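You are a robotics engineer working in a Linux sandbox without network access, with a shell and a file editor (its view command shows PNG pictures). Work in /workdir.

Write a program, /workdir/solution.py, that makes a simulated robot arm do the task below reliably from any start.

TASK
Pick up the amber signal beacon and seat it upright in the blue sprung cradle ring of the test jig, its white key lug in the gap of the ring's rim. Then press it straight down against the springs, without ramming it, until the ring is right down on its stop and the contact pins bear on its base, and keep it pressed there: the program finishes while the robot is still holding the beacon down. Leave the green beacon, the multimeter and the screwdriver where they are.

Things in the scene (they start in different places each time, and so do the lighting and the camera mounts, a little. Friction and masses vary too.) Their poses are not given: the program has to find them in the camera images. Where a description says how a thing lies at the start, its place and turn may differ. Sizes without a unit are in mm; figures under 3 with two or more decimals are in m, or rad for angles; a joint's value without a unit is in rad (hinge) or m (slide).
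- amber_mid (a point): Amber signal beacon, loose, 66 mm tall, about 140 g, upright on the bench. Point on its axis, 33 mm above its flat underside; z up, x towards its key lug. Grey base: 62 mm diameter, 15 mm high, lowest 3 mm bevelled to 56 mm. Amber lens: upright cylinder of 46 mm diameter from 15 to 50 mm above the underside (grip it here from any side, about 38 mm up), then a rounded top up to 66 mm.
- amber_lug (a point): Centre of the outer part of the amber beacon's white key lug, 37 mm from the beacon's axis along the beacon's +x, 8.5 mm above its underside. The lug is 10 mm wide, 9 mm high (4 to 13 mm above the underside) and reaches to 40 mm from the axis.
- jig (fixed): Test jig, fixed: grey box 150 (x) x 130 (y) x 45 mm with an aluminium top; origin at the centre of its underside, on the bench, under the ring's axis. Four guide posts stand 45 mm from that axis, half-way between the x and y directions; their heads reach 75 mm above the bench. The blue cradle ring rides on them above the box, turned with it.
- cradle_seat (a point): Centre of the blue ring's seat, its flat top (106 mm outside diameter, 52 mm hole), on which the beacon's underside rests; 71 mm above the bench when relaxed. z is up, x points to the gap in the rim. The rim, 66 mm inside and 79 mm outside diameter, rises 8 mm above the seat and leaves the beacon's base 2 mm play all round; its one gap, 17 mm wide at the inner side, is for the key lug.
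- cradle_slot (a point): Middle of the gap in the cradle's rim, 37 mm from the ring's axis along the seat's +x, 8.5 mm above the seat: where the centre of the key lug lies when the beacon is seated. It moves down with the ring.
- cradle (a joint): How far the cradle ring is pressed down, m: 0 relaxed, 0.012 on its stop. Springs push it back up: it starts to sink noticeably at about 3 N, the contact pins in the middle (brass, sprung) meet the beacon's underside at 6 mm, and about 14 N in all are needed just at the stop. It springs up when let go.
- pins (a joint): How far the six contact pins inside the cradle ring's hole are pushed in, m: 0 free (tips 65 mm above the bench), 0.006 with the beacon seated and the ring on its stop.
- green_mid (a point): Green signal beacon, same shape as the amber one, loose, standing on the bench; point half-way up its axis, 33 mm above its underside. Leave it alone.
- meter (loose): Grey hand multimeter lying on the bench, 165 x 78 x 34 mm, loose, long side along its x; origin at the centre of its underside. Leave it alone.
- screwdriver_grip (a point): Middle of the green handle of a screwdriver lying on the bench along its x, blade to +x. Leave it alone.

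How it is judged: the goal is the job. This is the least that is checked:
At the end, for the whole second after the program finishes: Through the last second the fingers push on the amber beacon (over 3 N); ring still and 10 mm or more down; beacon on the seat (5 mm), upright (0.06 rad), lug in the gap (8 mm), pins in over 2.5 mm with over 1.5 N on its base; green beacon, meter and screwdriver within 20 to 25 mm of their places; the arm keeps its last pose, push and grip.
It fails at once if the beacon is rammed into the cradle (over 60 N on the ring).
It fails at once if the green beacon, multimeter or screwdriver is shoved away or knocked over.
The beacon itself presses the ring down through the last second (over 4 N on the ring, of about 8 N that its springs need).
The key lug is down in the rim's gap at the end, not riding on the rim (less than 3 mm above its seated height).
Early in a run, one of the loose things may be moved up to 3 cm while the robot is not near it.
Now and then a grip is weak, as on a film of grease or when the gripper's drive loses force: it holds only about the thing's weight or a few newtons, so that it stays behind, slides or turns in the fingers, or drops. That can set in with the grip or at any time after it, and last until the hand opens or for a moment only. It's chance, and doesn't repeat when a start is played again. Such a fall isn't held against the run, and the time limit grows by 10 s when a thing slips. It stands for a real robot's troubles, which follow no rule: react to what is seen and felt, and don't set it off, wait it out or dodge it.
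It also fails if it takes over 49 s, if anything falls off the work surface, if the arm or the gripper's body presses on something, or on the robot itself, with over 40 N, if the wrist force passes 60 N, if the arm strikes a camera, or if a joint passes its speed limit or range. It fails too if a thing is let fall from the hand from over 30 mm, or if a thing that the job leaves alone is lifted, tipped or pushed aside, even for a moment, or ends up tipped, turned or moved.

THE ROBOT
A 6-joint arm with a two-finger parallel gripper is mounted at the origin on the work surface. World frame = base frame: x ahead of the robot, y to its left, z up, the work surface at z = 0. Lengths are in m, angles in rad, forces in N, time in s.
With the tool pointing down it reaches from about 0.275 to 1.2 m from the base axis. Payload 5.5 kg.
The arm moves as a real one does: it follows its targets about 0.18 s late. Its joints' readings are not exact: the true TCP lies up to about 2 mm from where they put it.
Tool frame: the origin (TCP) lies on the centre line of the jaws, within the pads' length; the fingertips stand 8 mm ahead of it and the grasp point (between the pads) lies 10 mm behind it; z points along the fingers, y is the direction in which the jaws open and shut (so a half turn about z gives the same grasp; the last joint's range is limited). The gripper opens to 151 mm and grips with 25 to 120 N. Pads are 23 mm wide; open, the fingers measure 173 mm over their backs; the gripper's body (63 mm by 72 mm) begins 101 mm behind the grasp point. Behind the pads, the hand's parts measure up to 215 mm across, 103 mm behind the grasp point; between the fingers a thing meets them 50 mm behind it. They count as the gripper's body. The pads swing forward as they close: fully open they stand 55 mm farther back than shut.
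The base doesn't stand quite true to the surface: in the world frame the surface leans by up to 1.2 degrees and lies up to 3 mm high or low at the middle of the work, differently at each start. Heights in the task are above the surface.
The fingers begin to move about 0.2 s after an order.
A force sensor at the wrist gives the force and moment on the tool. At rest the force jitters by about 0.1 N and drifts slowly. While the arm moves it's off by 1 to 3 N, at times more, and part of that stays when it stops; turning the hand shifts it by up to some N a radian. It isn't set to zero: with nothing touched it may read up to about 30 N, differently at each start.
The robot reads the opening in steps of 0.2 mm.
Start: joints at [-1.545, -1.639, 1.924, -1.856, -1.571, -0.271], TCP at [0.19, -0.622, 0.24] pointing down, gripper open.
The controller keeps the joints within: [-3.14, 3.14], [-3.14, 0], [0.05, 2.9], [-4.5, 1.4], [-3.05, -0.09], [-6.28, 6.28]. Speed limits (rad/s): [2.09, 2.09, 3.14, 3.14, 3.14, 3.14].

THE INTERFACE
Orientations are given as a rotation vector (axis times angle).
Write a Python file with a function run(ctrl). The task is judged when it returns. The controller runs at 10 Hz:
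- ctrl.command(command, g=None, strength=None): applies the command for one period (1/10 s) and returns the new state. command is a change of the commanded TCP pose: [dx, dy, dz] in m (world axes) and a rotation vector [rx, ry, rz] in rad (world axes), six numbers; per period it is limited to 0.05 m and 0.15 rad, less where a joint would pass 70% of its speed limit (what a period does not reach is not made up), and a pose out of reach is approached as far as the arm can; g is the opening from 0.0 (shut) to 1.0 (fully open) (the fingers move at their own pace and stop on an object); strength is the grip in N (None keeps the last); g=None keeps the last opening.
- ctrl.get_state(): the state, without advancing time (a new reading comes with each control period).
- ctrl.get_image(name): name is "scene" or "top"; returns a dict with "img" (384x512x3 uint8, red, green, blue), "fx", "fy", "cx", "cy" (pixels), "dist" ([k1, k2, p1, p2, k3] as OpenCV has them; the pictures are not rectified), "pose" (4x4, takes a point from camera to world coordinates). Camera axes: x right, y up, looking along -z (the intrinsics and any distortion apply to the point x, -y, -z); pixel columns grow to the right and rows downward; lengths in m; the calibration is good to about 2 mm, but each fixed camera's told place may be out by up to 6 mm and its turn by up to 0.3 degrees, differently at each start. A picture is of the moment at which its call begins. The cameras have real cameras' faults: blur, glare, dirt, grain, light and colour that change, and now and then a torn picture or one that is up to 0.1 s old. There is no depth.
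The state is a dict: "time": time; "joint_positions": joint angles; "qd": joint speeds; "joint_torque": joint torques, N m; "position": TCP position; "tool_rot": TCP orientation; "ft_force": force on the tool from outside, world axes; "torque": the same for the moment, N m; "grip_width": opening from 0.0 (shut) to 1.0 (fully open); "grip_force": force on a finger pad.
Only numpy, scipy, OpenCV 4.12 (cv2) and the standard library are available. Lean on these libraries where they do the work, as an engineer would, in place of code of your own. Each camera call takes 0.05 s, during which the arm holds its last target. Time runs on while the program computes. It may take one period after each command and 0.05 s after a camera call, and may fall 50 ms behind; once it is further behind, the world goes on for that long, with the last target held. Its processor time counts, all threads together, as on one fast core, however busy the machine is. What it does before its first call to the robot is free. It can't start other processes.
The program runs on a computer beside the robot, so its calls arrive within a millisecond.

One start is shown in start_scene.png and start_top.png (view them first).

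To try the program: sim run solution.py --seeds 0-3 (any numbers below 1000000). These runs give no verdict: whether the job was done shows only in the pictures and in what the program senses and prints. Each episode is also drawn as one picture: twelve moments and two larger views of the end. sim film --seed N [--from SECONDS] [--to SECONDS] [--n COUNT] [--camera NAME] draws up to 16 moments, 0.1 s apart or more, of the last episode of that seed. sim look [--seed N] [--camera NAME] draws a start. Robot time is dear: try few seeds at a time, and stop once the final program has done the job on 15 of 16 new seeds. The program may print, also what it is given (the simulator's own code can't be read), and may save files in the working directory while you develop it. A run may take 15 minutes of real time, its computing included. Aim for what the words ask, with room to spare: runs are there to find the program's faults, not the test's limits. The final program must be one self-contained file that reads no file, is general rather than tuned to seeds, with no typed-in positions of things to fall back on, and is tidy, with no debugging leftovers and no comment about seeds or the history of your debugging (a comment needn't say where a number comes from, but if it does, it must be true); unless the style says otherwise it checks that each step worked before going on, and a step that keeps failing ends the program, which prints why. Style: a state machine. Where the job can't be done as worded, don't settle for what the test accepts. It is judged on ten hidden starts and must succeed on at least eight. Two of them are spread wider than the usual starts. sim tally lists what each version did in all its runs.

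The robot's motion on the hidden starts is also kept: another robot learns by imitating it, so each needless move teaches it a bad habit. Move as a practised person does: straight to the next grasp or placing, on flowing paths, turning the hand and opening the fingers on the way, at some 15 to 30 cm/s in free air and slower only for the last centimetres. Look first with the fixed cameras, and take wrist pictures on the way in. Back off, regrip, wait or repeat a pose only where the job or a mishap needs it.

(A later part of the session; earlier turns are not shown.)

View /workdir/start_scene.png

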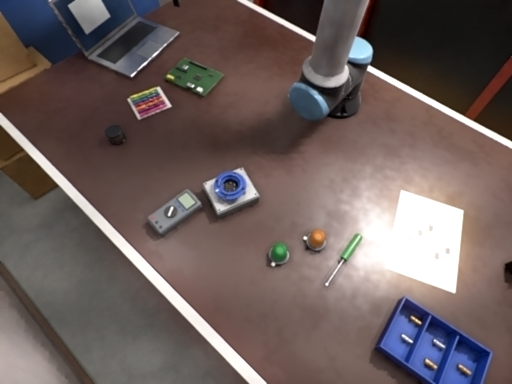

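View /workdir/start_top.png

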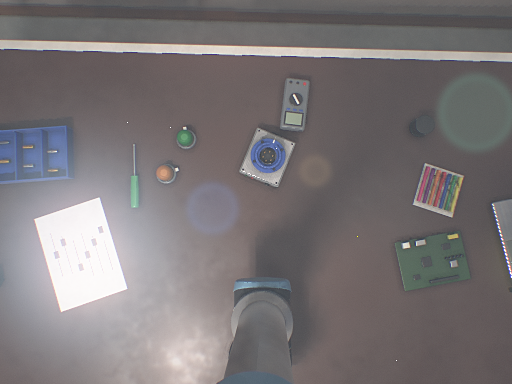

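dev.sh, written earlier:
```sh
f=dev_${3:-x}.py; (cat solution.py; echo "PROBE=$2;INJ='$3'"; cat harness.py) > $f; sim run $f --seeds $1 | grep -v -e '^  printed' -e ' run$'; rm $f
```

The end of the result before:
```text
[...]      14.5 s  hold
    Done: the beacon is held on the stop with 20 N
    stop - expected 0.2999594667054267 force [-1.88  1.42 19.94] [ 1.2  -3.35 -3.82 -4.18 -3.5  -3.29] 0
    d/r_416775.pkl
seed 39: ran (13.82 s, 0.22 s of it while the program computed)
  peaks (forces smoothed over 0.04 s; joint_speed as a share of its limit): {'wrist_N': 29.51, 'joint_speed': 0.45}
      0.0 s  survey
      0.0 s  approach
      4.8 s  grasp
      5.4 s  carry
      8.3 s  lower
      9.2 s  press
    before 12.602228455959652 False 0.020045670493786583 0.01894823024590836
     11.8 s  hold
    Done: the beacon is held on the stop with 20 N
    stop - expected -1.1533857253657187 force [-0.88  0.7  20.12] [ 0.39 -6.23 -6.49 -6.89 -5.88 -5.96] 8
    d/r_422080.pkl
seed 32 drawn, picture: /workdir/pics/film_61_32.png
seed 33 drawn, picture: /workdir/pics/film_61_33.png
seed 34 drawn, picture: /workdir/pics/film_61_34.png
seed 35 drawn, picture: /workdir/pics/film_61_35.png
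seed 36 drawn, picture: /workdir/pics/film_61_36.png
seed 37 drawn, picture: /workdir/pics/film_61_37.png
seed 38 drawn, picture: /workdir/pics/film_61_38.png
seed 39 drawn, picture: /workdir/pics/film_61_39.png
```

```bash
cd /workdir && wc -l solution.py && cat -n solution.py | sed -n 1,420p
```

```bash
cd /workdir && cat -n solution.py | sed -n 421,1000p
```

```bash
cd /workdir && cat dev.sh harness.py tr.py; ls
```

```text
1065 solution.py
     1	"""Seat the amber beacon in the jig's sprung cradle and hold it down on the stop.
     2	
     3	Things are located by fitting their known shapes to the camera pictures. A Kalman
     4	filter joins these sightings with the errors of the camera mounts and the lean of
     5	the bench. The beacon is sighted again in the fingers on its way into the ring, and
     6	the wrist force tells whether it went in. Units are m, rad, N and s; the shapes are
     7	written in mm. A hand pose is (x, y, z, yaw) with the tool pointing down.
     8	"""
     9	import collections
    10	import copy
    11	
    12	import cv2
    13	import numpy as np
    14	from scipy.ndimage import uniform_filter1d
    15	from scipy.spatial.transform import Rotation
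    16	
    17	cv2.setNumThreads(1)
    18	
    19	UP = np.array([0.0, 0.0, 1.0])
    20	
    21	# Beacon and jig
    22	SEAT_HEIGHT = 0.071
    23	RIM_HEIGHT = 0.079
    24	RING_TRAVEL = 0.012
    25	LENS_DIAMETER = 0.046
    26	BEACON_WEIGHT = 1.4
    27	
    28	# Hand
    29	FULL_OPENING = 0.151
    30	OPENING = 0.078
    31	LOOSE_OPENING = 0.062       # frees the beacon but leaves it no room to topple
    32	GRIP_FORCE = 60.0
    33	GRIP_HEIGHT = 0.026         # TCP above the beacon's underside
    34	SENSOR_HEIGHT = 0.42        # force sensor above the beacon's underside
    35	
    36	# Motion
    37	PERIOD = 0.1
    38	SPEED = 0.28
    39	ACCELERATION = 0.55
    40	TURN_RATE = 1.3
    41	EASE_IN = ((0.0, 0.04, 0.12, 0.22), (0.0, 0.10, 0.13, 0.24))   # distance left, speed gain
    42	TRAVEL_HEIGHT = 0.12        # TCP above the bench, hand empty
    43	CARRY_HEIGHT = 0.110        # beacon's underside above the bench
    44	ENTRY_HEIGHT = 0.094        # likewise, where the slow descent into the ring begins
    45	ENTRY_SPEED = 0.025
    46	BASE_CLEARANCE = 0.42       # least distance from the base axis on long moves
    47	WRIST_OFFSET = 0.17         # of the tool's axis from the plane of the arm
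    48	BUMP_FORCE = 14.0
    49	
    50	# Pressing
    51	TOUCH_FORCE = 1.8
    52	STOP_FORCE = 17.5           # more than springs and pins can give
    53	HOLD_FORCE = 22.0
    54	# Just before the stop, springs and pins push with 12.5 N on a seated beacon, with up to
    55	# 11.2 N on one whose lug rides on the rim, and with 8.5 N on one whose base does.
    56	SEATED_FORCE = 11.0
    57	SEATED_FORCE_AT_LUG = 11.7
    58	
    59	
    60	class Failure(Exception):
    61	    """The job cannot go on; the message says why."""
    62	
    63	
    64	def wrap(angle):
    65	    return (angle + np.pi) % (2 * np.pi) - np.pi
    66	
    67	
    68	def turn(yaw):
    69	    c, s = np.cos(yaw), np.sin(yaw)
    70	    return np.array([[c, -s, 0.0], [s, c, 0.0], [0.0, 0.0, 1.0]])
    71	
    72	
    73	def bearing(vector):
    74	    return np.arctan2(vector[1], vector[0])
    75	
    76	
    77	def limited(vector, length):
    78	    return vector * min(1.0, length / (np.linalg.norm(vector) + 1e-12))
    79	
    80	
    81	# ---------------------------------------------------------------------------------
    82	# Shapes: lists of (corners of a convex part, number of shading terms), far to near
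    83	# ---------------------------------------------------------------------------------
    84	
    85	FLAT, SLOPED, CURVED = 1, 3, 6
    86	
    87	
    88	def lathe(*profile, sides=20):
    89	    """Corners of a solid of revolution given as (radius, height) pairs."""
    90	    a = np.arange(sides) * 2 * np.pi / sides
    91	    rim = np.c_[np.cos(a), np.sin(a)] * 2 / (1 + np.cos(np.pi / sides))
    92	    return np.vstack([np.c_[r * rim, np.full(sides, z)] for r, z in profile]) / 1000
    93	
    94	
    95	def box(xs, ys, zs):
    96	    return np.array([[x, y, z] for x in xs for y in ys for z in zs]) / 1000
    97	
    98	
    99	LUG = [(box((29, 40), (-5, 5), (9, 13)), FLAT)]
   100	BASE = [(lathe((28, 0), (31, 3), (31, 15)), SLOPED), (lathe((30.5, 15)), SLOPED),
   101	        (lathe((25, 15), (25, 17)), FLAT)]
   102	LENS = [(lathe((23, 17), (23, 50), (22, 56), (17.5, 62), (10, 66)), CURVED),
   103	        (lathe((22, 54), (17.5, 62), (10, 66)), SLOPED), (lathe((10.5, 66)), FLAT)]
   104	OUTLINE = [(BASE[0][0], FLAT), (LENS[0][0], SLOPED)]
   105	JIG = [(box((-75, 75), (-65, 65), (0, 43)), SLOPED),
   106	       (box((-75, 75), (-65, 65), (43,)), SLOPED),
   107	       (box((-72, 72), (-62, 62), (45,)), CURVED),
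   108	       (lathe((53, 65), (53, 71), sides=28), SLOPED), (lathe((53, 71), sides=28), SLOPED),
   109	       (lathe((39.5, 71), (39.5, 79)), SLOPED), (lathe((39.5, 79)), SLOPED),
   110	       (lathe((33, 79)), SLOPED), (lathe((26, 71)), SLOPED)]
   111	FINGER = [(box((-11.5, 11.5), (23, 31), (-5, 28)), FLAT),
   112	          (np.vstack([box((-14, 14), (30, 50), (26, 36)),
   113	                      box((-14, 14), (10, 30), (85,))]), SLOPED)]
   114	
   115	
   116	def beacon_shape(view, place, yaw):
   117	    lug_in_front = np.cos(bearing(view.eye - place) - yaw) > 0
   118	    return (BASE + LUG if lug_in_front else LUG + BASE) + LENS
   119	
   120	
   121	def finger_shapes(view, hand):
   122	    """The parts of the two fingers in the world, as (behind the lens, before it)."""
   123	    behind, before = [], []
   124	    for yaw in (hand[3], hand[3] + np.pi):
   125	        near = np.sin(bearing(view.eye - hand[:3]) - yaw) > 0
   126	        (before if near else behind).extend(
   127	            (corners @ turn(yaw).T + hand[:3], terms) for corners, terms in FINGER)
   128	    return behind, before
   129	
   130	
   131	# ---------------------------------------------------------------------------------
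   132	# Pictures
   133	# ---------------------------------------------------------------------------------
   134	
   135	class View:
   136	    """A picture, or the median of several, with its camera's calibration."""
   137	
   138	    # Blur of the brightness, and further blur of the colour, in pixels
   139	    BLUR = {"top": (0.6, 0.4), "scene": (0.85, 2.2)}
   140	
   141	    def __init__(self, name, shots):
   142	        self.name = name
   143	        images = [shot["img"] for shot in shots]
   144	        if len(images) == 3:
   145	            a, b, c = images
   146	            images = [cv2.max(cv2.min(a, b), cv2.min(cv2.max(a, b), c))]
   147	        self.rgb = cv2.GaussianBlur(images[-1].astype(np.float32), (3, 3), 0.5)
   148	        self.ycc = cv2.cvtColor(self.rgb, cv2.COLOR_RGB2YCrCb)
   149	        shot = shots[-1]
   150	        self.focal = np.array([shot["fx"], shot["fy"]])
   151	        self.centre = np.array([shot["cx"], shot["cy"]])
   152	        self.radial = np.asarray(shot["dist"])[[0, 1, 4]]
   153	        pose = np.asarray(shot["pose"])
   154	        self.axes = pose[:3, :3] * [1, -1, -1]
   155	        self.eye = pose[:3, 3]
   156	
   157	    def project(self, points):
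   158	        q = (points - self.eye) @ self.axes
   159	        n = q[..., :2] / q[..., 2:]
   160	        r2 = n[..., :1] ** 2 + n[..., 1:] ** 2
   161	        k1, k2, k3 = self.radial
   162	        return n * (1 + r2 * (k1 + r2 * (k2 + r2 * k3))) * self.focal + self.centre
   163	
   164	    def sample(self, points):
   165	        """Colours seen at a two-dimensional array of world points."""
   166	        return cv2.remap(self.rgb, self.project(points).astype(np.float32), None,
   167	                         cv2.INTER_LINEAR, borderMode=cv2.BORDER_REPLICATE)
   168	
   169	
   170	CELL = 0.004
   171	CLEAR_SCORE = 0.78
   172	LUG_CONTRAST = 60
   173	WORK_AREA = ((0.2, -0.5), (0.92, 0.56))
   174	# Height, colour direction, inner and outer radius of each thing's coloured part
   175	BLOBS = {"amber": (0.045, (1.0, -0.1, -0.9), 0.0, 0.025),
   176	         "green": (0.045, (-0.7, 1.0, -0.3), 0.0, 0.025),
   177	         "ring": (SEAT_HEIGHT, (-0.8, -0.2, 1.0), 0.026, 0.053)}
   178	
   179	
   180	def spot(views, kind, near=None):
   181	    """Rough place of a thing by its colour: (point under it, score 0..1) per view."""
   182	    height, colour, inner, outer = BLOBS[kind]
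   183	    area, floor = (WORK_AREA, 0.0) if near is None else ((near[:2] - 0.08, near[:2] + 0.08), near[2])
   184	    axes = [np.arange(low, high, CELL) for low, high in zip(*area)]
   185	    grid = np.dstack(np.meshgrid(*axes, [floor + height], indexing="ij"))
   186	    n = int((outer + 0.02) / CELL)
   187	    r = np.hypot(*np.mgrid[-n:n + 1, -n:n + 1]) * CELL
   188	    kernel = cv2.GaussianBlur(np.float32((r >= inner) & (r <= outer)), (0, 0), 0.8)
   189	    kernel -= kernel.mean()
   190	    kernel /= np.linalg.norm(kernel)
   191	    scores = []
   192	    for view in views:
   193	        tint = view.sample(grid) @ np.float32(colour)
   194	        tint = np.maximum(tint - np.median(tint[::3, ::3]), 0)
   195	        variance = cv2.blur(tint ** 2, kernel.shape) - cv2.blur(tint, kernel.shape) ** 2
   196	        scores.append(cv2.filter2D(tint, -1, kernel)
   197	                      / np.sqrt((np.abs(variance) + 36) * kernel.size))
   198	    joint = cv2.blur(sum(cv2.dilate(s, np.ones((7, 7))) for s in scores), (5, 5))
   199	    mask = np.zeros(joint.shape, np.uint8)
   200	    cv2.circle(mask, cv2.minMaxLoc(joint)[3], 6, 1, -1)
   201	    peaks = [cv2.minMaxLoc(s, mask) for s in scores]
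   202	    return [(grid[row, col] - height * UP, score) for _, score, _, (col, row) in peaks]
   203	
   204	
   205	class Patch:
   206	    """Fits a shape to a piece of a picture.
   207	
   208	    The shape's parts are drawn for a trial pose, their colours and shading follow by
   209	    least squares, and the pose is moved until the drawing matches the picture.
   210	    """
   211	
   212	    CHANNEL_WEIGHTS = (1.0, 60.0)
   213	
   214	    def __init__(self, view, middle, radius, backdrop=None, behind=(), before=()):
   215	        self.view = view
   216	        pixels = radius * view.focal[0] / ((middle - view.eye) @ view.axes[:, 2])
   217	        half = 2 * int(pixels / 2 + 1)
   218	        self.size = 2 * half + 1
   219	        self.origin = np.round(view.project(middle))
   220	        v, u = np.mgrid[-half:half + 1, -half:half + 1].reshape(2, -1).astype(np.float32)
   221	        self.pixels = np.array([u, v])
   222	        u, v = u / half, v / half
   223	        self.shading = np.array([np.ones_like(u), u, v, u * u, u * v, v * v])
   224	
   225	        self.blur, colour_blur = View.BLUR[view.name]
   226	        line = np.arange(self.size)
   227	        smear = np.exp(-0.5 * ((line[::2, None] - line) / colour_blur) ** 2)
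   228	        self.smear = np.float32(smear / smear.sum(1, keepdims=True))
   229	
   230	        self.data = self._channels(view)
   231	        self.light = self.data[0][:, 0] / 100
   232	        self.backdrop = backdrop and self._channels(backdrop)
   233	        disc = np.float32(u * u + v * v <= 1.1)
   234	        self.inside = [disc, disc.reshape(self.size, -1)[::2, ::2].ravel()]
   235	        self.weights = list(self.inside)
   236	        self.behind = [(self._cover(corners), terms) for corners, terms in behind]
   237	        self.before = [(self._cover(corners), terms) for corners, terms in before]
   238	
   239	    def _channels(self, view):
   240	        """Brightness of every pixel, and colour of every second one."""
   241	        corner = self.origin - self.size // 2
   242	        piece = cv2.warpAffine(view.ycc, np.c_[np.eye(2), -corner], (self.size,) * 2,
   243	                               borderMode=cv2.BORDER_REPLICATE)
   244	        return [piece[..., :1].reshape(-1, 1), piece[::2, ::2, 1:].reshape(-1, 2) - 0.5]
   245	
   246	    def _cover(self, corners):
   247	        """Share of each pixel that a convex part covers."""
   248	        hull = cv2.convexHull(np.float32(self.view.project(corners) - self.origin))[:, 0]
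   249	        edges = np.concatenate([hull[1:], hull[:1]]) - hull
   250	        normals = edges[:, ::-1] * np.float32([1, -1])
   251	        normals /= np.hypot(*edges.T)[:, None] + 1e-9
   252	        outside = (normals @ self.pixels - (normals * hull).sum(1)[:, None]).max(0)
   253	        return 0.5 - 0.5 * np.tanh(outside * (0.85 / self.blur))
   254	
   255	    def residuals(self, shape, place, yaw):
   256	        """Picture minus drawing, as [brightness, colour]."""
   257	        rotation = turn(yaw).T
   258	        layers = [(self._cover(corners @ rotation + place), terms) for corners, terms in shape]
   259	        free, bright, tinted = np.ones(self.size ** 2, np.float32), [], []
   260	        for cover, terms in reversed(self.behind + layers + self.before):
   261	            seen = cover * free
   262	            free = free - seen
   263	            bright.append(seen * self.shading[:terms])
   264	            tinted.append(seen * self.light)
   265	        bright.append(free * self.shading)
   266	        tinted = np.vstack(tinted + [free * self.light, free * self.shading[:SLOPED]])
   267	        tinted = self.smear @ tinted.reshape(-1, self.size, self.size) @ self.smear.T
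   268	        bases = [np.vstack(bright), tinted.reshape(len(tinted), -1)]
   269	        if self.backdrop:
   270	            bases[0] = np.vstack([bases[0], free * self.backdrop[0].T / 100])
   271	            bases[1] = np.vstack([bases[1], bases[1][-SLOPED] * self.backdrop[1].T / 100])
   272	        result = []
   273	        for basis, data, weight in zip(bases, self.data, self.weights):
   274	            basis = basis.astype(float)
   275	            weighted = basis * weight
   276	            colours = np.linalg.solve(weighted @ basis.T + 1e-3 * np.eye(len(basis)),
   277	                                      weighted @ data)
   278	            result.append(data - basis.T @ colours)
   279	        return result
   280	
   281	    def fit(self, shape, place, yaw, rounds, turning=True):
   282	        """Best place (at the given height) and, if turning, yaw near the given ones."""
   283	        steps = np.diag([0.0004, 0.0004, 0.015])[:3 if turning else 2]
   284	        x = np.array([place[0], place[1], yaw])
   285	
   286	        def misfit(pose):
   287	            return self.residuals(shape, np.array([pose[0], pose[1], place[2]]), pose[2])
   288	
   289	        def flat(parts):
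   290	            return np.concatenate([(r * np.sqrt(w)[:, None]).ravel()
   291	                                   for r, w in zip(parts, self.weights)])
   292	
   293	        for _ in range(rounds):
   294	            for i, r in enumerate(misfit(x)):
   295	                square = (r * r).sum(1)
   296	                scale = 4 * square[self.inside[i] > 0].mean() + 4
   297	                self.weights[i] = self.CHANNEL_WEIGHTS[i] * self.inside[i] / (1 + square / scale)
   298	            now = flat(misfit(x))
   299	            slopes = np.array([flat(misfit(x + d)) - now for d in steps])
   300	            move = np.linalg.solve(slopes @ slopes.T + np.eye(len(steps)), -slopes @ now)
   301	            x = x + np.clip(1.3 * move, -12, 12) @ steps
   302	            if np.abs(move).max() < 0.3:
   303	                break
   304	        return np.array([x[0], x[1], place[2]]), x[2]
   305	
   306	
   307	BEARINGS = np.radians(np.arange(-180, 180))
   308	
   309	
   310	def whiteness_round(view, place, radii, height, yaw=0.0):
   311	    """How white it is round an axis, at each of BEARINGS counted from yaw."""
   312	    outward = np.c_[np.cos(BEARINGS + yaw), np.sin(BEARINGS + yaw), np.zeros(len(BEARINGS))]
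   313	    return view.sample(place + height * UP + np.multiply.outer(radii, outward)).min(2).mean(0)
   314	
   315	
   316	def lug_contrast(view, place, yaw=0.0):
   317	    """How much a narrow white spot stands out at each bearing on the base's edge."""
   318	    level = whiteness_round(view, place, (0.034, 0.036, 0.038), 0.012, yaw)
   319	    level = uniform_filter1d(level, 11, mode="wrap")
   320	    return level - np.maximum(np.roll(level, 20), np.roll(level, -20))
   321	
   322	
   323	def sight_beacon(view, place, yaw=None, turning=False, **surroundings):
   324	    """Fit a beacon near a place: (underside's centre, lug bearing).
   325	
   326	    Without a yaw the lug is searched for, which needs the view from above.
   327	    """
   328	    patch = Patch(view, place + 0.027 * UP, 0.056, **surroundings)
   329	    place, _ = patch.fit(OUTLINE, place, 0.0, 3, turning=False)
   330	    if yaw is None:
   331	        yaw, turning = BEARINGS[lug_contrast(view, place).argmax()], True
   332	    return patch.fit(beacon_shape(view, place, yaw), place, yaw, 4, turning)
   333	
   334	
   335	def sight_jig(view, place, yaw=None):
   336	    """Fit the jig near a place: (underside's centre, bearing of the gap)."""
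   337	    patch = Patch(view, place + 0.04 * UP, 0.112)
   338	    if yaw is not None:
   339	        return patch.fit(JIG, place, yaw, 5)
   340	    yaw = min(np.radians(np.arange(0, 180, 10)),
   341	              key=lambda a: np.square(patch.residuals(JIG[2:5:2], place, a)[0]).sum())
   342	    place, yaw = patch.fit(JIG, place, yaw, 5)
   343	    # The box looks the same after a half turn; a white mark on the ring shows the gap.
   344	    mark = whiteness_round(view, place, (0.044, 0.047, 0.050), SEAT_HEIGHT)
   345	    return place, max((yaw, yaw + np.pi),
   346	                      key=lambda a: mark[np.abs(wrap(BEARINGS - a)) < 0.05].mean())
   347	
   348	
   349	# ---------------------------------------------------------------------------------
   350	# Where things are
   351	# ---------------------------------------------------------------------------------
   352	
   353	class Estimate:
   354	    """Kalman filter over the mount errors, the bench's plane and the things' places.
   355	
   356	    "hold" is the beacon's underside as seen from the TCP, in axes turned with the hand.
   357	    """
   358	
   359	    SPREADS = {"top": [0.0035] * 3 + [0.0025] * 3, "scene": [0.0035] * 3 + [0.0025] * 3,
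   360	               "bench": [0.002, 0.01, 0.01], "ring": [0.1] * 2, "amber": [0.1] * 2,
   361	               "green": [0.1] * 2, "hold": [0.1] * 3}
   362	    SIGHTING_ERROR = {"top": 0.0005, "scene": 0.0007}
   363	
   364	    def __init__(self, middle):
   365	        self.middle = middle[:2]
   366	        ends = np.cumsum([len(s) for s in self.SPREADS.values()])
   367	        self.part = {name: slice(end - len(s), end)
   368	                     for (name, s), end in zip(self.SPREADS.items(), ends)}
   369	        self.x = np.zeros(ends[-1])
   370	        self.cov = np.diag(np.concatenate(list(self.SPREADS.values())) ** 2)
   371	
   372	    def _rows(self, **blocks):
   373	        rows = np.zeros((3, len(self.x)))
   374	        for name, block in blocks.items():
   375	            rows[:, self.part[name]] = block
   376	        return rows
   377	
   378	    def _standing(self, name, near):
   379	        """Rows that give the point of the bench under a thing."""
   380	        plane = np.outer(UP, [1.0, *(near[:2] - self.middle)])
   381	        return self._rows(bench=plane, **{name: np.eye(3, 2)})
   382	
   383	    def _update(self, rows, values, error):
   384	        """Take in a measurement; returns how surprising it was, in standard deviations."""
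   385	        inverse = np.linalg.inv(rows @ self.cov @ rows.T + np.diag(np.square(error)))
   386	        gain, news = self.cov @ rows.T @ inverse, values - rows @ self.x
   387	        self.x = self.x + gain @ news
   388	        self.cov = self.cov - gain @ rows @ self.cov
   389	        self.cov = (self.cov + self.cov.T) / 2
   390	        return np.sqrt(news @ inverse @ news)
   391	
   392	    def _sight(self, view, rows, offset, seen, height, error):
   393	        """The point rows @ x + offset lies on the line of sight through seen."""
   394	        ray = seen + height * UP - view.eye
   395	        across = np.linalg.svd(ray[None])[2][1:]
   396	        mount = self._rows(**{view.name: np.c_[np.eye(3), np.cross(np.eye(3), ray).T]})
   397	        return self._update(across @ (rows + mount), across @ (seen - offset), [error] * 2)
   398	
   399	    def forget(self, name, near):
   400	        part = self.part[name]
   401	        self.cov[part, :] = self.cov[:, part] = 0
   402	        self.cov[part, part] = np.diag(np.square(self.SPREADS[name]))
   403	        self.x[part] = near[:len(self.SPREADS[name])]
   404	
   405	    def saw(self, name, view, seen, support=0.0):
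   406	        height = 0.055 if name == "ring" else 0.03
   407	        self._sight(view, self._standing(name, seen), support * UP, seen, height,
   408	                    self.SIGHTING_ERROR[view.name])
   409	
   410	    def saw_held(self, view, hand, seen):
   411	        return self._sight(view, self._rows(hold=turn(hand[3])), hand[:3], seen, 0.03, 0.0008)
   412	
   413	    def grasped(self, hand, support):
   414	        """The jaws centre the beacon across the pads and leave the rest as it stood."""
   415	        self.forget("hold", np.zeros(3))
   416	        to_hand = np.diag([1.0, 0.0, 1.0]) @ turn(hand[3]).T
   417	        rows = to_hand @ self._standing("amber", hand) - self._rows(hold=np.eye(3))
   418	        self._update(rows, to_hand @ (hand[:3] - support * UP), [0.0008, 0.0003, 0.0006])
   419	
   420	    def slid(self):
```

```text
   421	        """The beacon has slid along the fingers by an unknown amount."""
   422	        self.cov[self.part["hold"], self.part["hold"]] += np.diag([0.001, 0.0, 0.02]) ** 2
   423	
   424	    def touched(self, hand_height, height):
   425	        """At this height of the hand the beacon's underside was so high above the jig's."""
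   426	        rows = self._standing("ring", self.place("ring")) - self._rows(hold=np.eye(3))
   427	        self._update(rows[2:], hand_height - height, [0.001])
   428	
   429	    def place(self, name):
   430	        return self._standing(name, self.x[self.part[name]]) @ self.x
   431	
   432	    @property
   433	    def hold(self):
   434	        return self.x[self.part["hold"]]
   435	
   436	    def apparent(self, view, point):
   437	        """Where a point seems to be for a camera, given the error of its mount."""
   438	        mount = self.x[self.part[view.name]]
   439	        return point + mount[:3] + np.cross(mount[3:], point - view.eye)
   440	
   441	    def triangulate(self, views, seen):
   442	        """The point nearest to the lines of sight, with the mounts' errors taken out."""
   443	        across = [np.linalg.svd((p - view.eye)[None])[2][1:] for view, p in zip(views, seen)]
   444	        offsets = [a @ (2 * p - self.apparent(view, p)) for a, view, p in zip(across, views, seen)]
   445	        return np.linalg.lstsq(np.vstack(across), np.concatenate(offsets), rcond=None)[0]
   446	
   447	
   448	# ---------------------------------------------------------------------------------
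   449	# Motion
   450	# ---------------------------------------------------------------------------------
   451	
   452	class Path:
   453	    """Timed path through hand positions, with rounded corners and a turn on the way."""
   454	
   455	    def __init__(self, points, radii, yaws, straight=(0.0, 0.0), end_speed=0.0):
   456	        """straight: the lengths at the start and the end over which the hand does not turn."""
   457	        dense = [points[0]]
   458	        t = np.linspace(0, 1, 16)[:, None]
   459	        for before, corner, after, radius in zip(points, points[1:], points[2:], radii):
   460	            a = corner + limited(dense[-1] - corner, radius)
   461	            b = corner + limited(0.6 * (after - corner), radius)
   462	            dense.extend((1 - t) ** 2 * a + 2 * t * (1 - t) * corner + t ** 2 * b)
   463	        dense = np.array(dense + [points[-1]])
   464	        lengths = np.r_[0, np.cumsum(np.linalg.norm(np.diff(dense, axis=0), axis=1) + 1e-7)]
   465	        s = np.linspace(0, lengths[-1], 300)
   466	        xyz = np.array([np.interp(s, lengths, c) for c in dense.T]).T
   467	
   468	        first, last = np.minimum(straight, 0.4 * s[-1])
   469	        share = np.clip((s - first) / (s[-1] - first - last), 0, 1)
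   470	        rate = np.clip(np.minimum(share, 1 - share) / 0.15, 0, 1)
   471	        yaw = yaws[0] + (yaws[1] - yaws[0]) * np.cumsum(rate) / rate.sum()
   472	
   473	        ds = s[1]
   474	        bend = np.linalg.norm(np.gradient(np.gradient(xyz, ds, axis=0), ds, axis=0), axis=1)
   475	        speed = np.minimum.reduce([np.full_like(s, SPEED),
   476	                                   np.sqrt(2 * ACCELERATION / (bend + 1e-6)),
   477	                                   TURN_RATE / (np.abs(np.gradient(yaw, ds)) + 1e-6),
   478	                                   0.04 + end_speed + np.interp(s[-1] - s, *EASE_IN)])
   479	        speed[0], speed[-1] = 0.0, end_speed
   480	        reach = np.sqrt(speed ** 2 + 2 * ACCELERATION * np.abs(s[:, None] - s))
   481	        speed = reach.min(1)
   482	        self.times = np.r_[0, np.cumsum(2 * ds / (speed[1:] + speed[:-1]))]
   483	        self.poses = np.c_[xyz, yaw]
   484	
   485	    @classmethod
   486	    def line(cls, start, goal):
   487	        return cls([start[:3], goal[:3]], (), (start[3], goal[3]))
   488	
   489	    @classmethod
   490	    def arch(cls, start, goal, height, end_speed=0.0):
   491	        """Up to a height, across and down."""
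   492	        points = [start[:3], np.r_[start[:2], height], np.r_[goal[:2], height], goal[:3]]
   493	        return cls(points, (0.06, 0.03), (start[3], goal[3]), (0.04, 0.02), end_speed)
   494	
   495	    def at(self, time):
   496	        return np.array([np.interp(time, self.times, c) for c in self.poses.T])
   497	
   498	
   499	def base_angle(hand):
   500	    """Angle of the arm's first joint, up to a constant."""
   501	    return bearing(hand) - np.arcsin(min(1.0, WRIST_OFFSET / np.linalg.norm(hand[:2])))
   502	
   503	
   504	class Arm:
   505	    """The controller, in terms of hand poses."""
   506	
   507	    def __init__(self, ctrl):
   508	        self.ctrl = ctrl
   509	        self.state = ctrl.get_state()
   510	        self.target = np.r_[self.state["position"], self._yaw()]
   511	        self.opening = OPENING
   512	        self.tare()
   513	
   514	    def _yaw(self):
   515	        return bearing(Rotation.from_rotvec(self.state["tool_rot"]).apply([1, 0, 0]))
   516	
   517	    @property
   518	    def pose(self):
   519	        return np.r_[self.state["position"], self.target[3] + wrap(self._yaw() - self.target[3])]
   520	
   521	    @property
   522	    def wrench(self):
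   523	        return np.r_[self.state["ft_force"], self.state["torque"]]
   524	
   525	    @property
   526	    def force(self):
   527	        return (self.wrench - self.zero)[:3]
   528	
   529	    @property
   530	    def width(self):
   531	        return self.state["grip_width"] * FULL_OPENING
   532	
   533	    def tare(self):
   534	        self.zero = self.wrench
   535	
   536	    def mean_wrench(self):
   537	        """The wrench averaged over a short rest."""
   538	        readings = []
   539	        for _ in range(3):
   540	            self.step()
   541	            readings.append(self.wrench)
   542	        return np.mean(readings, axis=0)
   543	
   544	    def look(self, name, count=1):
   545	        return View(name, [self.ctrl.get_image(name) for _ in range(count)])
   546	
   547	    def step(self, change=np.zeros(4)):
   548	        """Move the target for one period, by no more than the controller will pass on."""
   549	        change = change / self._excess(change)
   550	        self.target = self.target + change
   551	        self.state = self.ctrl.command([*change[:3], 0.0, 0.0, change[3]],
   552	                                       self.opening / FULL_OPENING, GRIP_FORCE)
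   553	
   554	    def _excess(self, change):
   555	        """Factor (1 or more) by which a change is too large for one period."""
   556	        swing = wrap(base_angle(self.target + change) - base_angle(self.target))
   557	        return max(1.0, np.linalg.norm(change[:3]) / 0.046, abs(change[3]) / 0.145,
   558	                   abs(swing) / 0.13, abs(change[3] - swing) / 0.2)
   559	
   560	    def resync(self):
   561	        """At rest: take the measured pose as the target if the two have parted."""
   562	        if np.linalg.norm((self.pose - self.target) * (1, 1, 1, 0.1)) > 0.002:
   563	            self.target = self.pose
   564	
   565	    def move(self, path):
   566	        for _ in self.follow(path):
   567	            pass
   568	
   569	    def go_to_height(self, z):
   570	        self.move(Path.line(self.target, np.r_[self.target[:2], z, self.target[3]]))
   571	
   572	    def touch_down(self, lowest):
   573	        """Sink slowly until something is felt, or down to the given height."""
   574	        while self.force[2] < 3.0 and self.target[2] > lowest + 1e-6:
   575	            self.step(np.r_[0.0, 0.0, max(-0.001, lowest - self.target[2]), 0.0])
   576	
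   577	    def set_fingers(self, opening):
   578	        """Open or close the fingers and wait until they stop."""
   579	        start, self.opening = self.width, opening
   580	        for _ in range(12):
   581	            before = self.width
   582	            self.step()
   583	            if abs(self.width - start) > 0.004 and abs(self.width - before) < 0.002:
   584	                break
   585	
   586	    def follow(self, path, aim=None):
   587	        """Run along a path, yielding the distance left after each period.
   588	
   589	        aim() is the goal as now known; the path is shifted smoothly towards it.
   590	        """
   591	        clock, shift, interval = 0.0, np.zeros(4), PERIOD
   592	        while True:
   593	            pending = aim() - path.poses[-1] - shift if aim else np.zeros(4)
   594	            shift += np.r_[limited(0.6 * pending[:3], 0.010), np.clip(0.6 * pending[3], -0.08, 0.08)]
   595	            left = np.linalg.norm(path.at(clock)[:3] - path.poses[-1, :3])
   596	            if left < 0.11 and np.linalg.norm(pending * (1, 1, 0, 0.03)) > 0.007:
   597	                interval = 0.3 * PERIOD
   598	            clock += interval / self._excess(path.at(clock + interval) + shift - self.target)
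   599	            then = self.state["time"]
   600	            self.step(path.at(clock) + shift - self.target)
   601	            yield np.linalg.norm(path.poses[-1, :3] + shift[:3] - self.pose[:3])
   602	            if clock >= path.times[-1] and np.linalg.norm(pending * (1, 1, 1, 0.03)) < 0.004:
   603	                return
   604	            interval = np.clip(self.ctrl.get_state()["time"] - then, PERIOD, 2 * PERIOD)
   605	
   606	
   607	# ---------------------------------------------------------------------------------
   608	# The job
   609	# ---------------------------------------------------------------------------------
   610	
   611	class Job:
   612	    """State machine: each state is a method that returns the next one.
   613	
   614	    survey > approach > grasp > carry > lower > press > hold is the way without mishaps.
   615	    """
   616	
   617	    def __init__(self, ctrl):
   618	        self.arm = Arm(ctrl)
   619	        self.estimate = None
   620	        self.views = {}             # pictures of the work with the arm out of the way
   621	        self.gap_yaw = None
   622	        self.lug_yaw = None         # bearing of the lug while the beacon stands free
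   623	        self.lug_whiteness = None   # how well the lug stands out from above
   624	        self.support = 0.0          # height above the bench of what the beacon stands on
   625	        self.last_seen = None       # the standing beacon in the scene picture
   626	        self.just_moved = False
   627	        self.grasp_yaw = None
   628	        self.lug_in_hand = None
   629	        self.sightings = []         # (view, hand pose, beacon's offset and turn) while held
   630	        self.slipped = False        # the beacon may sit askew in the fingers
   631	        self.trim = np.zeros(4)     # correction learnt from landing on the rim
   632	        self.touch_height = None    # of the TCP, just before the beacon met the ring
   633	        self.stop_height = None     # of the TCP, with the ring on its stop
   634	        self.depths, self.forces = [], []   # of the press, counted from touch_height
   635	        self.tries = collections.Counter()
   636	
   637	    def run(self):
   638	        state = self.survey
   639	        try:
   640	            while state:
   641	                print(f"{self.arm.state['time']:5.1f} s  {state.__name__}")
   642	                state = state()
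   643	        except Failure as reason:
   644	            print(f"Stopped: {reason}")
   645	
   646	    def count(self, mishap, limit):
   647	        """Report a mishap and return how often it has happened; give up past the limit."""
   648	        print(f"         {mishap}")
   649	        self.tries[mishap] += 1
   650	        if self.tries[mishap] > limit:
   651	            raise Failure(f"{mishap}, {limit + 1} times")
   652	        return self.tries[mishap]
   653	
   654	    # ----- the job's steps -----
   655	
   656	    def survey(self):
   657	        """Find the jig and both beacons with the fixed cameras."""
   658	        views = [self.arm.look("top", 3), self.arm.look("scene", 3)]
   659	        spots = {kind: spot(views, kind) for kind in BLOBS}
   660	        for kind, found in spots.items():
   661	            if sum(score for _, score in found) < 1.2:
   662	                self.count(f"no clear view of the {kind} part", 3)
   663	                return self.survey
   664	        self.views = {view.name: view for view in views}
   665	        self.estimate = Estimate((spots["ring"][0][0] + spots["amber"][0][0]) / 2)
   666	        self.gap_yaw, _, _ = self.measure("ring", views, spots["ring"])
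   667	        self.locate_amber(views, spots["amber"])
   668	        self.measure("green", views, spots["green"])
   669	        return self.approach
   670	
   671	    def approach(self):
   672	        """Bring the open hand down round the lens, watching for things that are moved."""
   673	        arm = self.arm
   674	        self.grasp_yaw = self.choose_grasp_yaw(arm.target[3])
   675	        start, goal = arm.target, self.grasp_pose()
   676	        over = goal[:3] + (TRAVEL_HEIGHT - GRIP_HEIGHT) * UP
   677	        midway = (start[:3] + over) / 2
   678	        if np.linalg.norm(over - start[:3]) > 0.4:
   679	            midway[:2] *= max(1.0, BASE_CLEARANCE / np.linalg.norm(midway[:2]))
   680	        path = Path([start[:3], midway, over, goal[:3]], (0.2, 0.045),
   681	                    (start[3], goal[3]), straight=(0.0, 0.08))
   682	        arm.opening = OPENING
   683	        for count, left in enumerate(arm.follow(path, self.grasp_pose)):
   684	            if left > 0.09:
   685	                arm.tare()
   686	                if left < 0.22 or left < 0.55 and count % 2 == 0:
   687	                    self.watch_beacons(tolerance=0.003 if left > 0.22 else 0.006)
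   688	            elif np.linalg.norm(arm.force) > BUMP_FORCE:
   689	                self.count("the fingers ran into something", 2)
   690	                return self.search
   691	        return self.grasp
   692	
   693	    def grasp(self):
   694	        """Close the fingers and check that they hold the lens."""
   695	        arm = self.arm
   696	        arm.set_fingers(0.0)
   697	        arm.resync()
   698	        if not self.holding():
   699	            self.count("the fingers missed the lens", 2)
   700	            return self.search
   701	        self.estimate.grasped(arm.target, self.support)
   702	        self.lug_in_hand = self.lug_yaw - arm.target[3]
   703	        self.sightings, self.trim, self.slipped = [], np.zeros(4), self.support > 0
   704	        return self.carry
   705	
   706	    def carry(self):
   707	        """Lift the beacon and take it over the ring, turning its lug to the gap."""
   708	        arm = self.arm
   709	        if not self.gripping_firmly():
   710	            return self.set_back
   711	        start, goal = arm.target, self.seat_pose(ENTRY_HEIGHT)
   712	        path = Path.arch(start, goal, goal[2] + CARRY_HEIGHT - ENTRY_HEIGHT, ENTRY_SPEED)
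< truncated lines 293-320 >
...UCH_FORCE:
   741	                self.depths, self.forces = [], []
   742	                return self.press
   743	            readings.append(arm.wrench)
   744	            if clearance > RIM_HEIGHT - SEAT_HEIGHT + 0.007:
   745	                self.sight_held()
   746	        return self.lost
   747	
   748	    def press(self):
   749	        """Press the ring down to its stop, and check that the pins push on the beacon."""
   750	        arm = self.arm
   751	        expected = self.touch_height - (self.seat_pose(SEAT_HEIGHT)[2] - RING_TRAVEL)
   752	        depths, forces = self.depths, self.forces
   753	        while True:
   754	            depths.append(self.touch_height - arm.pose[2])
   755	            forces.append(arm.force[2])
   756	            if not self.holding():
   757	                return self.lost
   758	            if forces[-1] > STOP_FORCE or np.linalg.norm(arm.force[:2]) > BUMP_FORCE:
   759	                break
   760	            if len(forces) == 3 and np.linalg.norm(arm.force) < 0.6 * TOUCH_FORCE:
   761	                return self.lower
   762	            rise = forces[-1] - np.interp(depths[-1] - 0.0025, depths, forces)
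   763	            overdue = depths[-1] > max(RING_TRAVEL, expected) + 0.002
   764	            if overdue and rise < 0.6 or len(forces) > 60:
   765	                return self.regrip
   766	            to_stop = arm.target[2] - (self.touch_height - RING_TRAVEL - 0.0015)
   767	            down = np.clip(to_stop / 2, 0.0004, 0.0022 if forces[-1] < 6.5 else 0.0006)
   768	            arm.step(np.r_[self.give_way(), -down, 0.0])
   769	        self.stop_height = arm.pose[2]
   770	        before_stop = np.interp(depths[-1] - np.linspace(0.0008, 0.002, 5), depths, forces).mean()
   771	        at_lug = (self.contact_point(arm.wrench - arm.zero) @ turn(self.gap_yaw))[0] > 0.016
   772	        print("before", before_stop, at_lug, depths[-1], expected)
   773	        if (forces[-1] < STOP_FORCE or depths[-1] < max(0.007, expected - 0.009)
   774	                or before_stop < (SEATED_FORCE_AT_LUG if at_lug else SEATED_FORCE)):
   775	            return self.back_off
   776	        return self.hold if self.gripping_firmly() and not self.slipped else self.regrip
   777	
   778	    def hold(self):
   779	        """Settle at the holding force and finish there."""
   780	        arm = self.arm
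   781	        heights = []
   782	        for _ in range(20):
   783	            excess = arm.force[2] - HOLD_FORCE
   784	            if arm.force[2] < STOP_FORCE - 2 or not self.holding():
   785	                return self.press
   786	            if not self.gripping_firmly():
   787	                break
   788	            heights = heights + [arm.pose[2]] if abs(excess) < 5 else []
   789	            if len(heights) >= 4 and heights[-4] - heights[-1] < 0.00015 and excess > -3:
   790	                print(f"Done: the beacon is held on the stop with {arm.force[2]:.0f} N")
   791	                return None
   792	            down = np.clip(-1.2e-5 * excess, -0.0003, 0.0003)
   793	            arm.step(np.r_[0.25 * self.give_way(), -down, 0.0])
   794	        return self.regrip
   795	
   796	    # ----- mishaps -----
   797	
   798	    def set_back(self):
   799	        """The grip has gone weak as the lift began: stand the beacon again and grip anew."""
   800	        self.count("the grip is weak", 3)
   801	        arm = self.arm
   802	        arm.step(arm.pose - arm.target)
   803	        arm.touch_down(self.grasp_pose()[2])
   804	        arm.set_fingers(LOOSE_OPENING)
   805	        if np.linalg.norm(arm.target - self.grasp_pose()) > 0.001:
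   806	            arm.move(Path.line(arm.target, self.grasp_pose()))
   807	        return self.grasp
   808	
   809	    def regrip(self):
   810	        """The beacon has slid in the fingers: let it stand in the ring and grip it anew."""
   811	        self.count("the beacon slid in the fingers", 3)
   812	        arm = self.arm
   813	        for _ in range(10):
   814	            if arm.force[2] < 4.0:
   815	                break
   816	            arm.step(np.r_[0.0, 0.0, 0.002, 0.0])
   817	        arm.set_fingers(LOOSE_OPENING)
   818	        ring = self.estimate.place("ring")
   819	        self.touch_height = ring[2] + SEAT_HEIGHT + GRIP_HEIGHT
   820	        arm.go_to_height(self.touch_height)
   821	        arm.zero = arm.mean_wrench() - BEACON_WEIGHT * np.r_[UP, 0, 0, 0]
   822	        arm.set_fingers(0.0)
   823	        if not self.holding():
   824	            return self.lost
   825	        self.estimate, self.lug_in_hand = self.current()
   826	        self.estimate.hold[2] = -GRIP_HEIGHT
   827	        self.sightings, self.slipped = [], False
   828	        self.touch_height += 0.002
   829	        self.depths, self.forces = [], []
   830	        return self.press
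   831	
   832	    def back_off(self):
   833	        """The beacon rides on the rim: lift it clear and correct away from the contact."""
   834	        arm = self.arm
   835	        loaded = arm.mean_wrench()
   836	        if loaded[2] - arm.zero[2] < self.forces[-1] - 2 or arm.force[2] < self.forces[-1] - 3:
   837	            return self.press   # it has just dropped in after all
   838	        landings = self.count("the beacon landed on the rim", 5)
   839	        arm.go_to_height(self.touch_height + 0.004)
   840	        arm.step()
   841	        contact = self.contact_point(loaded - arm.mean_wrench())
   842	        arm.resync()
   843	        print("contact", contact * 1e3)
   844	        away = -contact / np.linalg.norm(contact)
   845	        beside_gap = wrap(bearing(contact) - self.gap_yaw)
   846	        if self.stop_height + RING_TRAVEL > self.seat_pose(RIM_HEIGHT)[2] + 0.004:
   847	            # Too high even for the rim: the beacon hangs lower in the fingers than thought.
   848	            self.slipped = True
   849	            self.estimate.slid()
   850	            self.estimate.touched(self.stop_height, RIM_HEIGHT - RING_TRAVEL)
   851	        elif abs(beside_gap) < 0.6:
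   852	            # Most likely the lug, on one edge of the gap.
   853	            self.trim += np.r_[0.0012 * away, -0.1 * np.sign(beside_gap)]
   854	        else:
   855	            self.trim[:3] += 0.0035 * away
   856	        if landings == (2 if self.slipped else 3):
   857	            return self.put_down
   858	        goal = self.seat_pose(SEAT_HEIGHT)
   859	        goal[2] = arm.target[2]
   860	        arm.move(Path.line(arm.target, goal))
   861	        arm.step()
   862	        return self.lower
   863	
   864	    def put_down(self):
   865	        """Stand the beacon back on the bench, to start again with a fresh grasp."""
   866	        arm = self.arm
   867	        estimate, _ = self.current()
   868	        place = estimate.place("amber") - turn(self.grasp_yaw) @ estimate.hold
   869	        goal = np.r_[place + 0.015 * UP, self.grasp_yaw]
   870	        arm.move(Path.arch(arm.target, goal, place[2] + CARRY_HEIGHT, ENTRY_SPEED))
   871	        arm.tare()
   872	        arm.touch_down(place[2] - 0.005)
   873	        arm.set_fingers(OPENING)
   874	        return self.search
   875	
   876	    def lost(self):
   877	        """The beacon is out of the fingers: if it just stayed behind, go back for it."""
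   878	        self.count("the beacon slipped out", 3)
   879	        arm = self.arm
   880	        arm.opening = OPENING
   881	        arm.go_to_height(max(arm.target[2], TRAVEL_HEIGHT + 0.03))
   882	        view = arm.look("scene", 3)
   883	        (place, score), = spot([view], "amber", self.last_seen)
   884	        if score > CLEAR_SCORE:
   885	            place, _ = sight_beacon(view, place, self.lug_yaw)
   886	            if np.linalg.norm(place - self.last_seen) < 0.008:
   887	                self.relocate(view, place)
   888	                return self.approach
   889	        return self.search
   890	
   891	    def search(self):
   892	        """Move the arm out of the top camera's way and find where the beacon stands."""
   893	        arm = self.arm
   894	        arm.opening = OPENING
   895	        (place, score), = spot([arm.look("scene")], "amber")
   896	        place = place if score > CLEAR_SCORE else arm.target[:3]
   897	        reach = max(np.linalg.norm(place[:2]), BASE_CLEARANCE)
   898	        aside = turn(bearing(place) - 0.24 / reach) @ (reach, 0.0, TRAVEL_HEIGHT + 0.05)
   899	        arm.move(Path.arch(arm.target, np.r_[aside, arm.target[3]], aside[2]))
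   900	        views = [arm.look("top", 3), arm.look("scene", 3)]
   901	        ring = self.estimate.place("ring")
   902	        found = max(spot(views, "amber"), spot(views, "amber", ring + SEAT_HEIGHT * UP),
   903	                    key=lambda spots: min(score for _, score in spots))
   904	        if min(score for _, score in found) < 0.6:
   905	            self.count("the beacon cannot be seen", 2)
   906	            return self.search
   907	        lens = [sight_beacon(view, place, 0.0)[0] + 0.03 * UP for view, (place, _) in zip(views, found)]
   908	        underside = self.estimate.triangulate(views, lens) - 0.03 * UP
   909	        self.estimate.forget("amber", underside)
   910	        height = underside[2] - self.estimate.place("amber")[2]
   911	        in_ring = np.linalg.norm((underside - ring)[:2]) < 0.02 and height > SEAT_HEIGHT - 0.008
   912	        self.support = height if in_ring else 0.0
   913	        found = [(self.estimate.apparent(view, underside), 1.0) for view in views]
   914	        upright_whiteness = self.lug_whiteness
   915	        self.locate_amber(views, found)
   916	        print("found", underside, height, self.lug_whiteness / upright_whiteness)
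   917	        if not in_ring and (abs(height) > 0.008 or self.lug_whiteness < 0.7 * upright_whiteness):
   918	            raise Failure("the beacon has fallen over or lies on something")
   919	        self.views["top"] = views[0]
   920	        return self.approach
   921	
   922	    # ----- seeing -----
   923	
   924	    def measure(self, kind, views, spots, support=0.0):
   925	        """Fit a thing in the top and the scene picture: (yaw, place in each)."""
   926	        self.estimate.forget(kind, spots[0][0])
   927	        sight = sight_jig if kind == "ring" else sight_beacon
   928	        top_place, yaw = sight(views[0], spots[0][0])
   929	        scene_place, _ = sight(views[1], spots[1][0], yaw)
   930	        self.estimate.saw(kind, views[0], top_place, support)
   931	        self.estimate.saw(kind, views[1], scene_place, support)
   932	        return yaw, top_place, scene_place
   933	
   934	    def locate_amber(self, views, spots):
   935	        self.lug_yaw, from_above, self.last_seen = self.measure("amber", views, spots, self.support)
   936	        self.lug_whiteness = lug_contrast(views[0], from_above).max()
   937	
   938	    def watch_beacons(self, tolerance):
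   939	        """Check in the scene picture that the beacons are still where they were."""
   940	        view = self.arm.look("scene")
   941	        expected = self.estimate.apparent(view, self.estimate.place("green"))
   942	        (place, score), = spot([view], "green", expected)
   943	        if score > CLEAR_SCORE and np.linalg.norm(place - expected) > 0.011:
   944	            self.estimate.forget("green", place)
   945	            self.estimate.saw("green", view, place)
   946	            self.grasp_yaw = self.choose_grasp_yaw(self.grasp_yaw)
   947	
   948	        (place, score), = spot([view], "amber", self.last_seen)
   949	        if score > CLEAR_SCORE:
   950	            place, _ = sight_beacon(view, place, self.lug_yaw)
   951	            # The first picture after a move may be smeared, so the next is taken more strictly.
   952	            self.just_moved = (np.linalg.norm(place - self.last_seen)
   953	                               > (0.0015 if self.just_moved else tolerance))
   954	            if self.just_moved:
   955	                print("moved", (place - self.last_seen) * 1e3)
   956	                self.relocate(view, place)
   957	                self.grasp_yaw = self.choose_grasp_yaw(self.grasp_yaw)
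   958	
   959	    def relocate(self, scene, place):
   960	        """Take in a new place of the beacon, from above too if the arm allows."""
   961	        self.last_seen = place
   962	        self.estimate.forget("amber", place)
   963	        self.estimate.saw("amber", scene, place, self.support)
   964	        near = self.estimate.place("amber") + self.support * UP
   965	        if np.linalg.norm((near - self.arm.pose[:3])[:2]) > 0.24:
   966	            top = self.arm.look("top")
   967	            expected = self.estimate.apparent(top, near)
   968	            (place, score), = spot([top], "amber", expected)
   969	            if score > 0.6 and np.linalg.norm(place - expected) < 0.008:
   970	                place, yaw = sight_beacon(top, place)
   971	                self.estimate.saw("amber", top, place, self.support)
   972	                turned = wrap(yaw - self.lug_yaw)
   973	                self.lug_yaw += turned if abs(turned) > 0.08 else turned / 3
   974	                self.views["top"] = top
   975	
   976	    def sight_held(self):
   977	        """Measure the beacon in the fingers with the scene camera."""
   978	        hand, view = self.arm.pose, self.arm.look("scene")
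   979	        estimate, lug = self.current()
   980	        expected = estimate.apparent(view, hand[:3] + turn(hand[3]) @ estimate.hold)
   981	        (rough, _), = spot([view], "amber", expected)
   982	        start = rough if 0.009 < np.linalg.norm(rough - expected) < 0.035 else expected
   983	        behind, before = finger_shapes(view, np.r_[estimate.apparent(view, hand[:3]), hand[3]])
   984	        contrast = lug_contrast(view, start, hand[3] + lug) * (np.abs(BEARINGS) < 0.8)
   985	        clear = contrast.max() > LUG_CONTRAST     # the lug often lies in the fingers' shadow
   986	        yaw = hand[3] + lug + clear * BEARINGS[contrast.argmax()]
   987	        place, yaw = sight_beacon(view, start, yaw, turning=clear,
   988	                                  backdrop=self.views["scene"], behind=behind, before=before)
   989	        turned = wrap(yaw - hand[3] - self.lug_in_hand) if clear else 0.0
   990	        self.sightings.append((view, hand, place - hand[:3], turned))
   991	
   992	    def current(self):
   993	        """The estimate and the lug's bearing in the hand, given the latest sightings."""
   994	        if not self.sightings:
   995	            return self.estimate, self.lug_in_hand
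   996	        views, hands, offsets, turns = zip(*self.sightings[-5:])
   997	        seen = hands[-1][:3] + np.median(offsets, axis=0)
   998	        estimate = copy.deepcopy(self.estimate)
   999	        surprise = estimate.saw_held(views[-1], hands[-1], seen)
  1000	        if len(offsets) >= 3 and surprise > (2.5 if self.slipped else 3.6):
```

```text
f=dev_${3:-x}.py; (cat solution.py; echo "PROBE=$2;INJ='$3'"; cat harness.py) > $f; sim run $f --seeds $1 | grep -v -e '^  printed' -e ' run$'; rm $f

import pickle,time
class Rec:
    def __init__(s,c): s.c=c;s.ev=[]
    def get_state(s): return s.c.get_state()
    def command(s,a,g=None,strength=None):
        r=s.c.command(a,g,strength); s.ev.append(('cmd',list(a),g,r)); return r
    def get_image(s,n):
        r=s.c.get_image(n); s.ev.append(('img',n,r,s.c.get_state())); return r
def probe(job,aim):
    arm=job.arm; base=aim.copy(); base[2]=job.arm.pose[2]+.0145
    def go(t,n):
        for i in range(n): arm.step((t-arm.target)/max(n-3-i,1))
    go(base,9); out={}; arm.tare()
    if abs(arm.force).max()>9: return
    arm.zero=job.zero0
    for ax,stp in((0,.0004),(1,.0004),(3,.015)):
        e=[]
        for sg in(1,-1):
            for i in range(22):
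                d=np.zeros(4);d[ax]=sg*stp;arm.step(d);w=arm.wrench-arm.zero
                if -sg*(w[5]/.05 if ax==3 else -w[4]/.35 if ax==0 else w[3]/.35)>1:break
            e.append(arm.pose[ax])
            b=base.copy(); b[ax]=e[-1]-sg*stp*4; go(b,5)
        base[ax]=np.mean(e); out[ax]=e; go(base,4)
    out['centre']=base
    return out
def inject(job,rec):
    cmd=rec.command; st=dict(on=0,done=0,n=0)
    def command(a,g=None,strength=None):
        s=rec.c.get_state(); z=s['position'][2]; held=s['grip_force']>20
        if INJ in('stay','drop','dropjig','dropring') and not st['done']:
            d=np.linalg.norm((job.estimate.place('ring')-s['position'])[:2])
            if held and {'stay':job.lug_in_hand is not None,'drop':z>.125,'dropjig':d<.15,'dropring':d<.01 and z<.116}[INJ]: st['on']=1
            if st['on']:
                st['n']+=1; g=.33 if INJ=='stay' else .4
                if st['n']>(5 if INJ=='stay' else 3): st['done']=1
        r=cmd(a,g,strength)
        if INJ=='weak' and not st['done'] and held and z>job.grasp_pose()[2]+.0008: st['done']=1; r=dict(r,grip_force=12.)
        return r
    rec.command=command
    carry=job.carry; gp=job.grasp_pose; gr=job.estimate
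    def carry2():
        if not st['done']:
            if INJ=='off': job.trim[:2]=(-.005,.005)
            if INJ=='far': job.trim[:2]=(-.012,.008)
            if INJ=='yaw': job.trim[3]=.22
            if INJ=='turned': job.lug_in_hand+=.4
            if INJ.startswith('slid'): job.estimate.hold[2]+=int(INJ[4:])/1e3
            if INJ in('off','far','yaw','turned') or INJ.startswith('slid'): st['done']=1
        return carry()
    carry2.__name__='carry'; job.carry=carry2
    if INJ.startswith('slid'): job.grasp_pose=lambda:gp()+[0,0,(not st['done'])*int(INJ[4:])/1e3,0]
def run(ctrl):
    rec=Rec(ctrl); job=Job(rec); out={}; inject(job,rec)
    np.set_printoptions(precision=2,suppress=True,linewidth=200)
    try:
        job.run()
        out['n']=len(rec.ev); out['aim']=job.seat_pose(SEAT_HEIGHT); out['touch']=job.touch_height; out['end']=job.arm.pose
        print('stop - expected',(job.arm.pose[2]+.012-out['aim'][2])*1e3,'force',job.arm.force, np.array(getattr(job,'dbg',0)),len(job.sightings))
        job.zero0=job.arm.zero
        if PROBE and job.arm.force[2]>17.5:
            p=out['probe']=probe(job,out['aim'])
            print('truth - aim',(p['centre']-out['aim'])*[1e3,1e3,0,57.3],'play',[np.diff(p[a])*k for a,k in((0,1e3),(1,1e3),(3,57.3))])
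    finally:
        for e in rec.ev:
            if e[0]=='img': e[2]['img']=cv2.imencode('.png',e[2]['img'])[1]
        name='d/r_%d.pkl'%(rec.ev[0][2]['pose'][0,3]*1e6); print(name)
        pickle.dump((out,rec.ev),open(name,'wb'))
import pickle,sys,numpy as np
np.set_printoptions(precision=2,suppress=True,linewidth=200)
out,ev=pickle.load(open(sys.argv[1],'rb'));a,b=map(float,sys.argv[2:4]);w0=None
for e in ev:
    if e[0]=='cmd' and a<=e[3]['time']<=b:
        s=e[3];w=np.r_[s['ft_force'],s['torque']]
        if w0 is None:w0=w
        print('%.2f'%s['time'],np.array(e[1])[[0,1,2,5]]*[1e3,1e3,1e3,57.3],s['position']*1e3,(w-w0)[:3],(w-w0)[3:],'%.1f %.1f'%(s['grip_width']*151,s['grip_force']))
cap.py
d
dev.py
dev.sh
e1.py
f.png
harness.py
m.py
m_scene.png
m_top.png
pics
rp.py
solution.py
start_scene.png
start_top.png
t1.py
t10.py
t11.py
t12.py
t13.py
t14.py
t15.py
t16.py
t17.py
t2.py
t3.py
t4.py
t5.py
t6.py
t7.py
t8.py
t9.py
tr.py
tr2.py
vis.py
z0.png
z1.png
```

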